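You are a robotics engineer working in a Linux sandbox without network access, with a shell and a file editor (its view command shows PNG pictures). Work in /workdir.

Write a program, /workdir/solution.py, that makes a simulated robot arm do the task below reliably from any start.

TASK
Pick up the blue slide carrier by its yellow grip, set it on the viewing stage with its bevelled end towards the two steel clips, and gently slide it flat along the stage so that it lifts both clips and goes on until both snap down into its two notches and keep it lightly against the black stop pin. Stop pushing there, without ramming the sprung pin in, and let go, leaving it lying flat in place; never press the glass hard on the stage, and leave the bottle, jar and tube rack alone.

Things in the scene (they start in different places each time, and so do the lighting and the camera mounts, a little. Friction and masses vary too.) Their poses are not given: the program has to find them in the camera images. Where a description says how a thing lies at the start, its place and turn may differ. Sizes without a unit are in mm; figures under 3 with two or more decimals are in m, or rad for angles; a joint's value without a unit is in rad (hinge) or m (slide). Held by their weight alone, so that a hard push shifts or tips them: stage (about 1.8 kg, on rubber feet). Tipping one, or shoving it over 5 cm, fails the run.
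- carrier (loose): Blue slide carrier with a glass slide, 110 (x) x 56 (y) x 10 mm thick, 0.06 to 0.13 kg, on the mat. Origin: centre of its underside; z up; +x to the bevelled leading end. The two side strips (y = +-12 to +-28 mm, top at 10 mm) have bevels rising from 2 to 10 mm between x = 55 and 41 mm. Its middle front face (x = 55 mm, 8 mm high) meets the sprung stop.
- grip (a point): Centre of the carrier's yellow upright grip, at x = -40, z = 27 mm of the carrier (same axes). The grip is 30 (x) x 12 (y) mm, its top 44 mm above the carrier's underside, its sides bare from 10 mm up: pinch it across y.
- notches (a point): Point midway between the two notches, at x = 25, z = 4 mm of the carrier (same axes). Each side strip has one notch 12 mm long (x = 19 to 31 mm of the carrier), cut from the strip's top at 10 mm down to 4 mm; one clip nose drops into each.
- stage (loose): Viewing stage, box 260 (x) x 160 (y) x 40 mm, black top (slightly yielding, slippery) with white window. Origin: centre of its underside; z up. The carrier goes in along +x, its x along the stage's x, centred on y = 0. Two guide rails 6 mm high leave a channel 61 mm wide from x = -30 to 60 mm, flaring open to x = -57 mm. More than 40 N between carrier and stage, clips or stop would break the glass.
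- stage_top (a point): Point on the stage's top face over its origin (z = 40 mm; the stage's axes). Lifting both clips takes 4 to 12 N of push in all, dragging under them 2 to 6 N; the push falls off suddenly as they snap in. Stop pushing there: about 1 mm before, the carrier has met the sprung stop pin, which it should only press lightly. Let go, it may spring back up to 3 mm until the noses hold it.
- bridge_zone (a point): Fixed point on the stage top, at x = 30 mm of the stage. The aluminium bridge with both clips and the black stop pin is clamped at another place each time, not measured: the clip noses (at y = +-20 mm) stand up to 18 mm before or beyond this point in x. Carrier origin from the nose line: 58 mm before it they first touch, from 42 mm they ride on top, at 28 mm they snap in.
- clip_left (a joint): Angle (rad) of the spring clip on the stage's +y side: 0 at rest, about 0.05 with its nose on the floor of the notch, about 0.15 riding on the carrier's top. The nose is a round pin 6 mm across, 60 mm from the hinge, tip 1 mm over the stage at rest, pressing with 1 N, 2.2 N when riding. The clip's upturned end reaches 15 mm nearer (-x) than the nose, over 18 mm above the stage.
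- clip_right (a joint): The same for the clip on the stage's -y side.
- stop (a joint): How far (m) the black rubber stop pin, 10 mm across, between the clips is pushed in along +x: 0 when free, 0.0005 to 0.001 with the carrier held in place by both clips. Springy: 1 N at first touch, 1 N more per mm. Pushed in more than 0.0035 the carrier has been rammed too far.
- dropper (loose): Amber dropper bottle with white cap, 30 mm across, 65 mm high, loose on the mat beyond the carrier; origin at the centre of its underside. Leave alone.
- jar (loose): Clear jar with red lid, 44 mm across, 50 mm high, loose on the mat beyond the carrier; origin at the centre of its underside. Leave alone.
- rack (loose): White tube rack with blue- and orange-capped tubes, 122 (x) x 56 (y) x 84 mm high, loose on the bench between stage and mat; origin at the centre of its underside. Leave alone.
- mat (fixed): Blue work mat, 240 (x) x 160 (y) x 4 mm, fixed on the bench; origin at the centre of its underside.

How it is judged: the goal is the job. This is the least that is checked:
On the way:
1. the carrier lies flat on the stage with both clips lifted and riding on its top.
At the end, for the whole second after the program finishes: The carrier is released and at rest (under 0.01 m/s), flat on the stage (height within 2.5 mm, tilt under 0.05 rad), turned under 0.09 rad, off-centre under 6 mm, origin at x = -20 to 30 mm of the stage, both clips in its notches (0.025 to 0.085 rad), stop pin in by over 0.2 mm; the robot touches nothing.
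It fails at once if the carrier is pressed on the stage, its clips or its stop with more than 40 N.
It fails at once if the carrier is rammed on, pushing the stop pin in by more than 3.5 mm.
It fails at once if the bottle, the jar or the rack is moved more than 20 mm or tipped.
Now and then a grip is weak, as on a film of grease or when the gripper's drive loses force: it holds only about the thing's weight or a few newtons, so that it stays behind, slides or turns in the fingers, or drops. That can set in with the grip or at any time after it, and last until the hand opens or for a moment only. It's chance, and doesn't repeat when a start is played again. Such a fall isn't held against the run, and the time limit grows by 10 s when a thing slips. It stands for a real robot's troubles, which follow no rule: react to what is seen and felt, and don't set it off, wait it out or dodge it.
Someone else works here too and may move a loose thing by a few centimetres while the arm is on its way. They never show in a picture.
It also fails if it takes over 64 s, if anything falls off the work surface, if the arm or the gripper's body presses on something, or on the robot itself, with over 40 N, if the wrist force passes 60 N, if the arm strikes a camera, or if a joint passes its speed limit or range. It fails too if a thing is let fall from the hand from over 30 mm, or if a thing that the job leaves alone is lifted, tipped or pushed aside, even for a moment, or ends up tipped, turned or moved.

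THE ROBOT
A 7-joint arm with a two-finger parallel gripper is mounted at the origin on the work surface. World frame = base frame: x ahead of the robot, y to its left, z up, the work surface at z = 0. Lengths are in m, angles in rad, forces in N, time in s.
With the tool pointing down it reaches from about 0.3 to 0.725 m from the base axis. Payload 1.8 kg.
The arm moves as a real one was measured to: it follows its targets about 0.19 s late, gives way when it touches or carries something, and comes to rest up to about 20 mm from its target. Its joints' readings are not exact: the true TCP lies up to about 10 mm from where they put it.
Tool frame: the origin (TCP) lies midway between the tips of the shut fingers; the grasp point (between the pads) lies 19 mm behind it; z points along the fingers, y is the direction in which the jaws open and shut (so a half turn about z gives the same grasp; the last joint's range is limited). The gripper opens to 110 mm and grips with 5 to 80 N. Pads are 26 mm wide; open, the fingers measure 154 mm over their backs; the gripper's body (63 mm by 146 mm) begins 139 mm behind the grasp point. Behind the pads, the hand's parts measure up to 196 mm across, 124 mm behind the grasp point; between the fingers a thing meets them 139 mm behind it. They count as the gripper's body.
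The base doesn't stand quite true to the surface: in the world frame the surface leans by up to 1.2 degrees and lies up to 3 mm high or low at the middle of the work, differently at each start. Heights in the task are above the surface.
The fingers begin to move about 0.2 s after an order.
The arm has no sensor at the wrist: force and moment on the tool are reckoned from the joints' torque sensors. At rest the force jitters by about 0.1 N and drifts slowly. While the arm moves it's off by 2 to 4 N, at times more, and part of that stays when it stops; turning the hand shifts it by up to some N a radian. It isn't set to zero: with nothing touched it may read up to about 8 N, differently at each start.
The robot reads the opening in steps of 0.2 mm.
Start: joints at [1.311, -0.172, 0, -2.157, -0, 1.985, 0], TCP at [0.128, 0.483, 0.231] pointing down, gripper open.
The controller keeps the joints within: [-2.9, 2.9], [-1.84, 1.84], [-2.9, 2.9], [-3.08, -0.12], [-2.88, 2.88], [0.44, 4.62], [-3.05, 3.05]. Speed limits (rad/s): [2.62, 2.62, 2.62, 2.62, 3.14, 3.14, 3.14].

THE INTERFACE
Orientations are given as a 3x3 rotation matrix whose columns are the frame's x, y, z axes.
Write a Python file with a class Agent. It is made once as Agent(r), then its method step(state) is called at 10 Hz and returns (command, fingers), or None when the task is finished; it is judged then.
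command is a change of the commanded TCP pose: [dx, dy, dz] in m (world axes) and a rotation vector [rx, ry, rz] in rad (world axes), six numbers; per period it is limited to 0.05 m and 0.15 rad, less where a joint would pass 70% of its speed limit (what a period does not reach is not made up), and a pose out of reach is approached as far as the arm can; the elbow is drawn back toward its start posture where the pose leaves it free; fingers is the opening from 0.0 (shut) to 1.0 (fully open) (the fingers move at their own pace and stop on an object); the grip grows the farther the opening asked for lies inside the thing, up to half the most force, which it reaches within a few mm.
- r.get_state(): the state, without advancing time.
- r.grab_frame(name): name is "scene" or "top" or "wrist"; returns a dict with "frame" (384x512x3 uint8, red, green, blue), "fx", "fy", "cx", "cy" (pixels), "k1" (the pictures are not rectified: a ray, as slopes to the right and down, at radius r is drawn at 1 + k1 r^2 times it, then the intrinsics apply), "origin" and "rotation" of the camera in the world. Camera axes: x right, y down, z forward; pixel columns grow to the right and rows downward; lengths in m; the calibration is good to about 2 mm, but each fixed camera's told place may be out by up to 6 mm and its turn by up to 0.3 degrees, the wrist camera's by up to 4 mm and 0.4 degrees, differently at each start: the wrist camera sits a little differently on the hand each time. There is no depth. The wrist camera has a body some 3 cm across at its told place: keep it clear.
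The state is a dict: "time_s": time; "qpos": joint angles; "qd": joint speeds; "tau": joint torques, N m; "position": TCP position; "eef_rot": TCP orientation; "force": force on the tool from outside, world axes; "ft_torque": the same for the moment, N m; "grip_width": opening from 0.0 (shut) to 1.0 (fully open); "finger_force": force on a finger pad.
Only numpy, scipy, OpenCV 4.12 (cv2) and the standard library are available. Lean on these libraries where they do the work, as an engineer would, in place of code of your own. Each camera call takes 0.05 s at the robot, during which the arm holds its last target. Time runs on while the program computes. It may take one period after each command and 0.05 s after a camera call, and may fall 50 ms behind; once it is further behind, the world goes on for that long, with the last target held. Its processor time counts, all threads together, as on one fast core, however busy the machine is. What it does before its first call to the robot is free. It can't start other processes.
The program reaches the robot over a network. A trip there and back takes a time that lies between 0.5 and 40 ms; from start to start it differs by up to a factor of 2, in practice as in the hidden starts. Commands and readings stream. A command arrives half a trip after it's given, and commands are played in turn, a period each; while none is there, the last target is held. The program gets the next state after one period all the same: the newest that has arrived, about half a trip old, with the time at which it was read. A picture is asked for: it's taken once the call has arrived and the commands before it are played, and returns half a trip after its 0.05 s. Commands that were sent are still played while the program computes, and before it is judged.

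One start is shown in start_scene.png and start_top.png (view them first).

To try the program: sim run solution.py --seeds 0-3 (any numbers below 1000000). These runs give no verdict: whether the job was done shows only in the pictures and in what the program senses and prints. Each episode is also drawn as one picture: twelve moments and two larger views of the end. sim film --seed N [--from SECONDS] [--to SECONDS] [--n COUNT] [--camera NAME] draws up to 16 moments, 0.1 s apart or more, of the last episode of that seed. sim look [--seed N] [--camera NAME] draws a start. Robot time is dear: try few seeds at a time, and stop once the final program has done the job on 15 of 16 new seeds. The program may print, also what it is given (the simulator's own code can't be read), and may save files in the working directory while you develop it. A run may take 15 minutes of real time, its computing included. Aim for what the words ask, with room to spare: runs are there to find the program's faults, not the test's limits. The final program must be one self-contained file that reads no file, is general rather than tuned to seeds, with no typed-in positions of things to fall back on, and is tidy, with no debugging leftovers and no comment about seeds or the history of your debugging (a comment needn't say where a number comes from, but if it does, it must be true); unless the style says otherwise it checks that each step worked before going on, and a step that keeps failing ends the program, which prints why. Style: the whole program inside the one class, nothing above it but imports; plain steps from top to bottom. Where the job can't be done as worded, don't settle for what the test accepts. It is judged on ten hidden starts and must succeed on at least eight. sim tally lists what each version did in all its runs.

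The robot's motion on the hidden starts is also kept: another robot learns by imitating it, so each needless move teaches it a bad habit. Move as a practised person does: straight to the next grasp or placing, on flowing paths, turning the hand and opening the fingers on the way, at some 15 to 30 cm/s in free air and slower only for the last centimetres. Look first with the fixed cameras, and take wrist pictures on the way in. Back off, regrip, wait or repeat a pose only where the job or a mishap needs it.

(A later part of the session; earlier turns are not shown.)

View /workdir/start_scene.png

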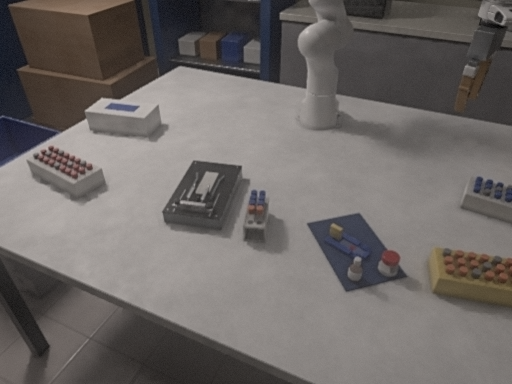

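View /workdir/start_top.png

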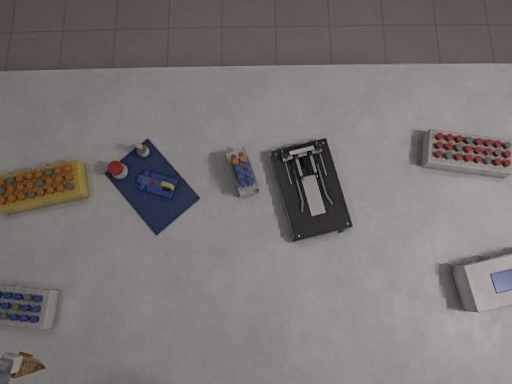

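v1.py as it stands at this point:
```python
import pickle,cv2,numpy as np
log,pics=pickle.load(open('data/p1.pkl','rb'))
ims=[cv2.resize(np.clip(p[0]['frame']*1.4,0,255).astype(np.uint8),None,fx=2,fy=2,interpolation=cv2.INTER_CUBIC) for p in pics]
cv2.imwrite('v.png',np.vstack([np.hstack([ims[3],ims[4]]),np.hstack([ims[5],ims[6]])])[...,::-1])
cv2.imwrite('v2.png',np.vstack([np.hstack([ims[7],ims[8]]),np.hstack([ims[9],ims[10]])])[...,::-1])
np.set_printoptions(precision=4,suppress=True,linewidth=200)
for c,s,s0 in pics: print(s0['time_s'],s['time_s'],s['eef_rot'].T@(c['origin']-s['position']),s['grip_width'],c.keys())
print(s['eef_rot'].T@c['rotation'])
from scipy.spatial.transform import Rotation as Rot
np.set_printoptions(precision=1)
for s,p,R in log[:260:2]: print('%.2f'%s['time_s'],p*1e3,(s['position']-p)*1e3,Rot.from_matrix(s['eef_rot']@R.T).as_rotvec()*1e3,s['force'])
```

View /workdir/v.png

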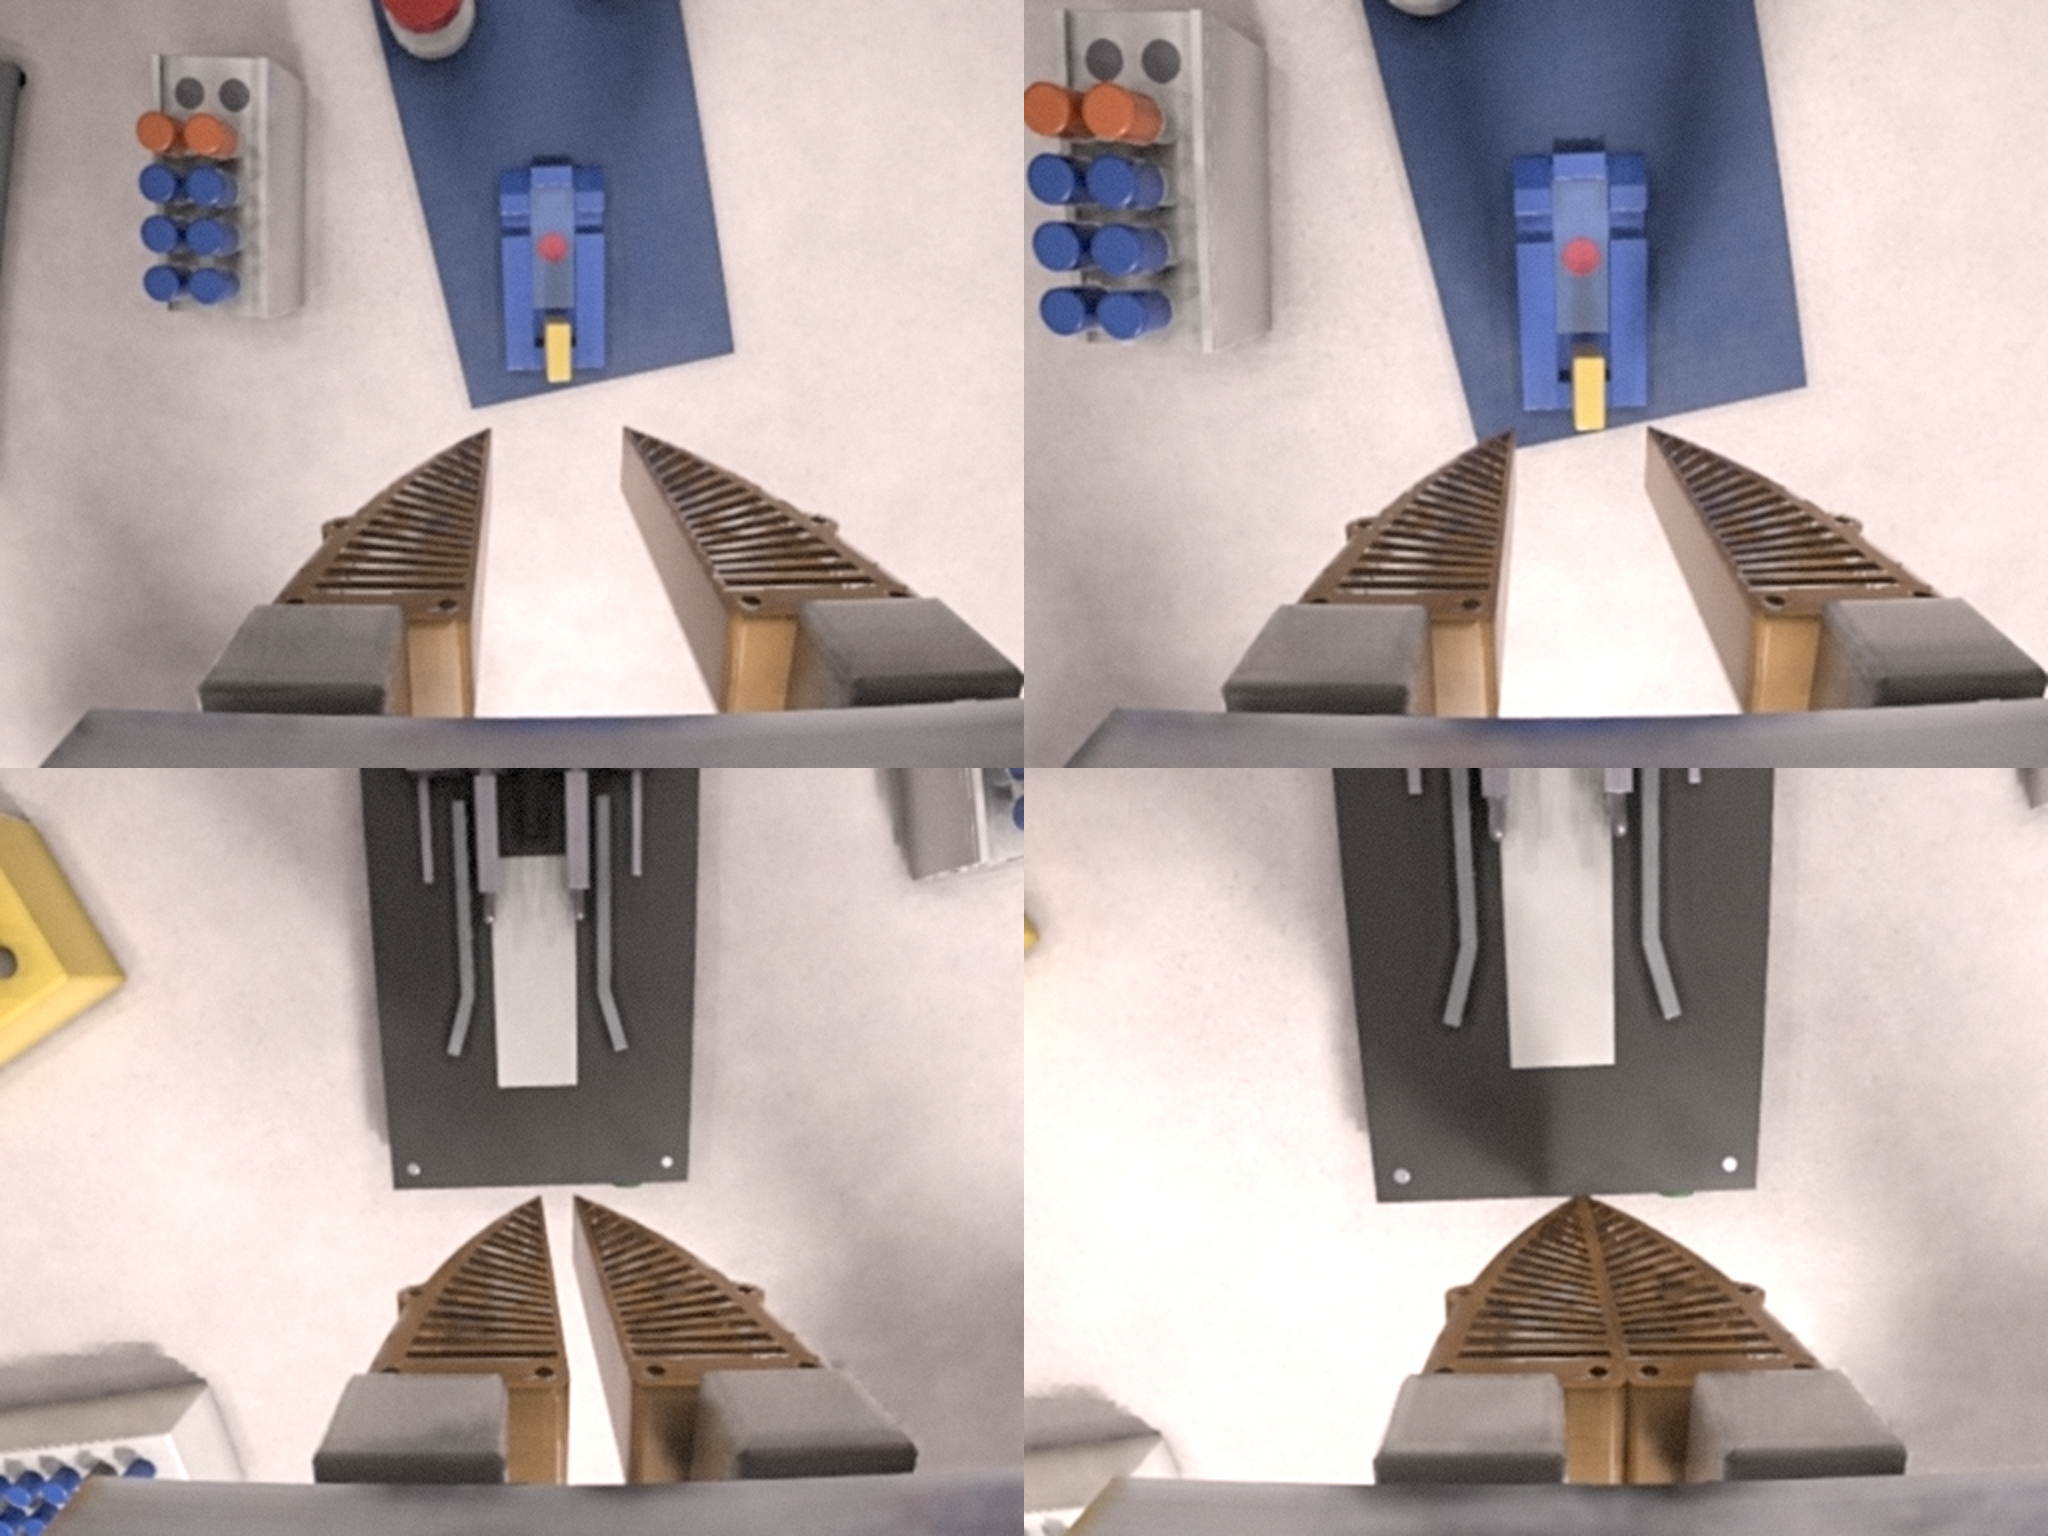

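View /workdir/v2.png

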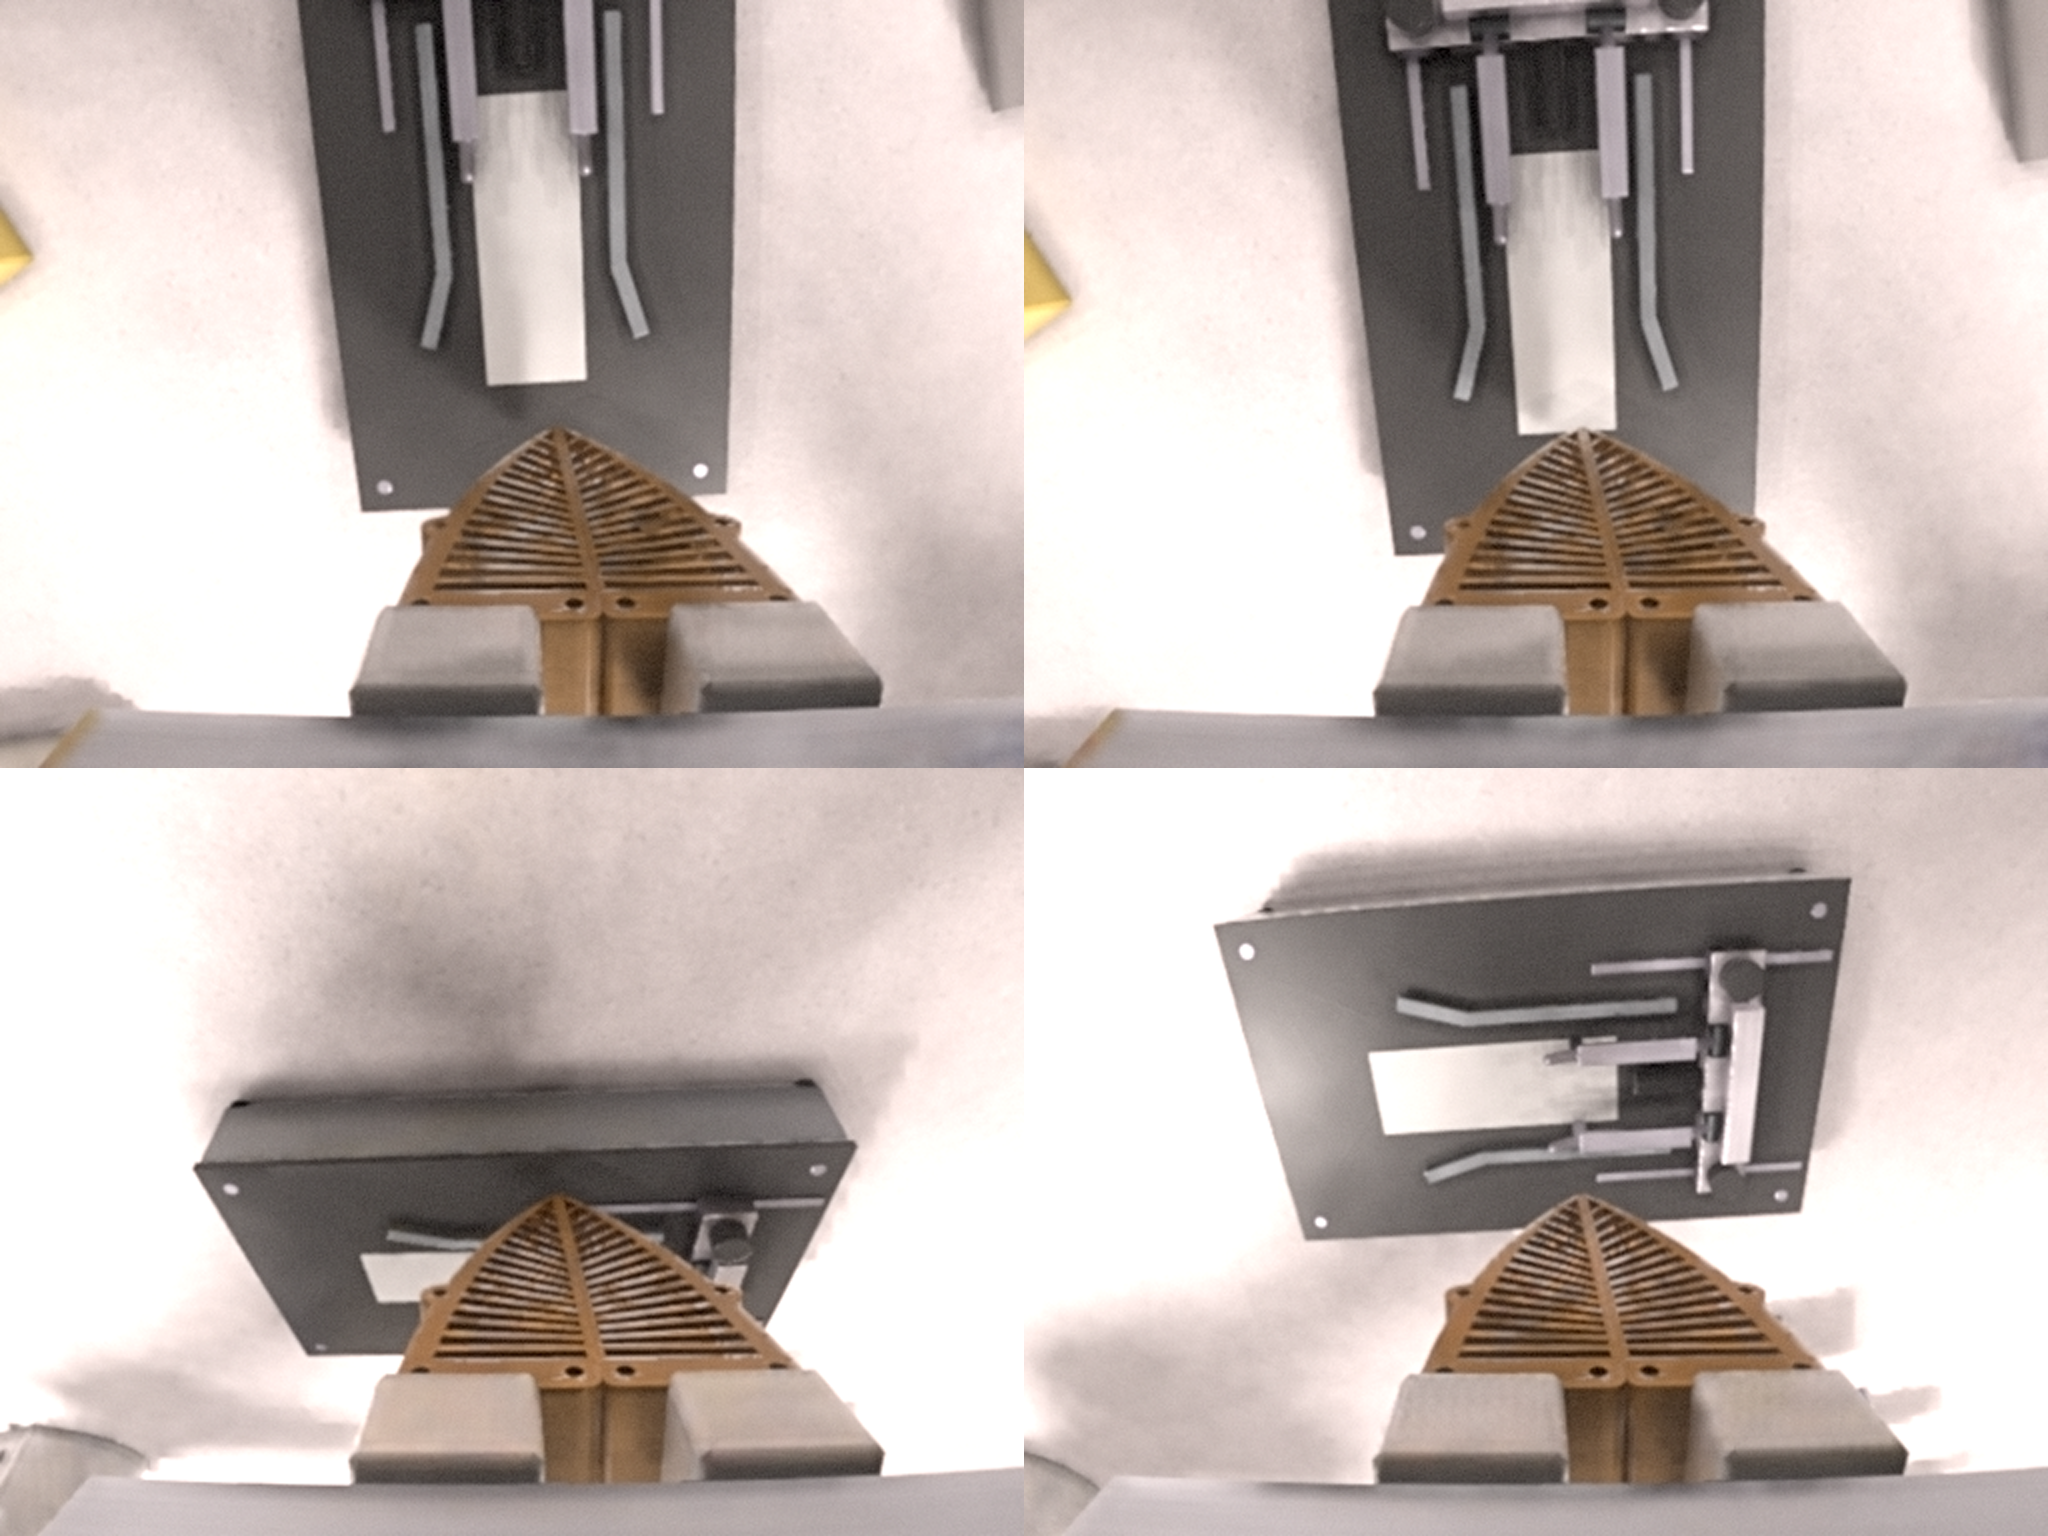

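```bash
cd /workdir; cat > lib.py <<'E'
import pickle,cv2,numpy as np
from scipy.spatial.transform import Rotation as Rot
from scipy.optimize import least_squares
np.set_printoptions(precision=2,suppress=True,linewidth=200)
def project(c,P):
    p=(P-c['origin'])@c['rotation']; s=p[...,:2]/p[...,2:]
    s=s*(1+c['k1']*(s*s).sum(-1,keepdims=True)); return s*[c['fx'],c['fy']]+[c['cx'],c['cy']]
def pnp(c,P,uv,x0):
    f=lambda x:(project(c,Rot.from_rotvec(x[3:]).apply(P)+x[:3])-uv).ravel()
    r=least_squares(f,x0); return r.x,r.fun
def plan(c,x,xr,yr,z,s=6,grid=10):
    X,Y=np.meshgrid(np.arange(xr[0],xr[1],1/s),np.arange(yr[1],yr[0],-1/s))
    P=np.stack([X,Y,X*0+z],-1)*1e-3@Rot.from_rotvec(x[3:]).as_matrix().T+x[:3]
    im=cv2.remap(c['frame'],project(c,P).astype(np.float32),None,cv2.INTER_CUBIC)
    im=np.clip(im*1.4,0,255).astype(np.uint8)
    for gx in range(xr[0],xr[1],grid):
        cv2.putText(im,str(gx),((gx-xr[0])*s,12),0,.4,(0,255,0))
        for gy in range(yr[0],yr[1],grid): cv2.circle(im,((gx-xr[0])*s,(yr[1]-gy)*s),1,(0,255,0),-1)
    return im
E
cat > m1.py <<'E'
from lib import *
log,pics=pickle.load(open('data/p1.pkl','rb'))
h=lambda a:(np.array(a,float)-.5)/2
c=pics[10][0]
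P=np.array([[-130,80,40],[130,80,40],[130,-80,40],[-130,-80,40]])*1e-3
x,f=pnp(c,P,h([[1215-1024,925-768],[1851-1024,879-768],[1801-1024,1211-768],[1305-1024,1240-768]]),[.543,.243,0,0,0,-.27]);print(x*1e3,f)
a=plan(c,x,(-140,140),(-90,90),40)
cv2.imwrite('v.png',a[...,::-1])
c=pics[4][0]
P=np.array([[-55,28,10],[-55,-28,10],[19,28,10],[19,-28,10],[55,28,2],[55,-28,2],[-55,6,44],[-55,-6,44],[-25,6,44],[-25,-6,44]])*1e-3
x,f=pnp(c,P,h(np.array([[1526,410],[1647,406],[1517,243],[1647,239],[1514,156],[1645,153],[1576,430],[1604,429],[1575,358],[1605,357]])-[1024,0]),[.53,-.17,0,0,0,0]);print(x*1e3,f)
a=np.vstack([plan(c,x,(-80,70),(-40,40),z,8) for z in(10,44)])
cv2.imwrite('v2.png',a[...,::-1])
crops=[]
for i in(0,4,5):
    c,s,_=pics[i]; im=cv2.resize(c['frame'][195:265,190:370],None,fx=8,fy=8,interpolation=cv2.INTER_CUBIC)
    for sy in(-1,1):
      for xx in(-.013,0,.013):
        uv=(project(c,s['position']+s['eef_rot']@[xx,sy*s['grip_width']*.055,0])-[190,195]+.5)*8
        cv2.circle(im,tuple(uv.astype(int).tolist()),3,(0,255,0),-1)
    crops.append(im)
cv2.imwrite('v3.png',np.vstack(crops)[...,::-1])
E
python3 m1.py
```

View /workdir/v.png

View /workdir/v2.png

View /workdir/v3.png

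```text
[ 555.    241.43    4.34  -11.96    2.07 -233.34] [-0.16 -0.34 -0.01 -0.19 -0.44  0.34  0.66  0.3 ]
[ 548.15 -170.91   10.5   -22.6     6.01   80.21] [-0.84 -0.43 -0.04 -0.37  0.05  0.13  0.45 -0.19  0.13  0.73  0.01 -0.21 -0.1   0.3   0.77  0.33 -0.4  -0.17 -0.07 -0.17]
```

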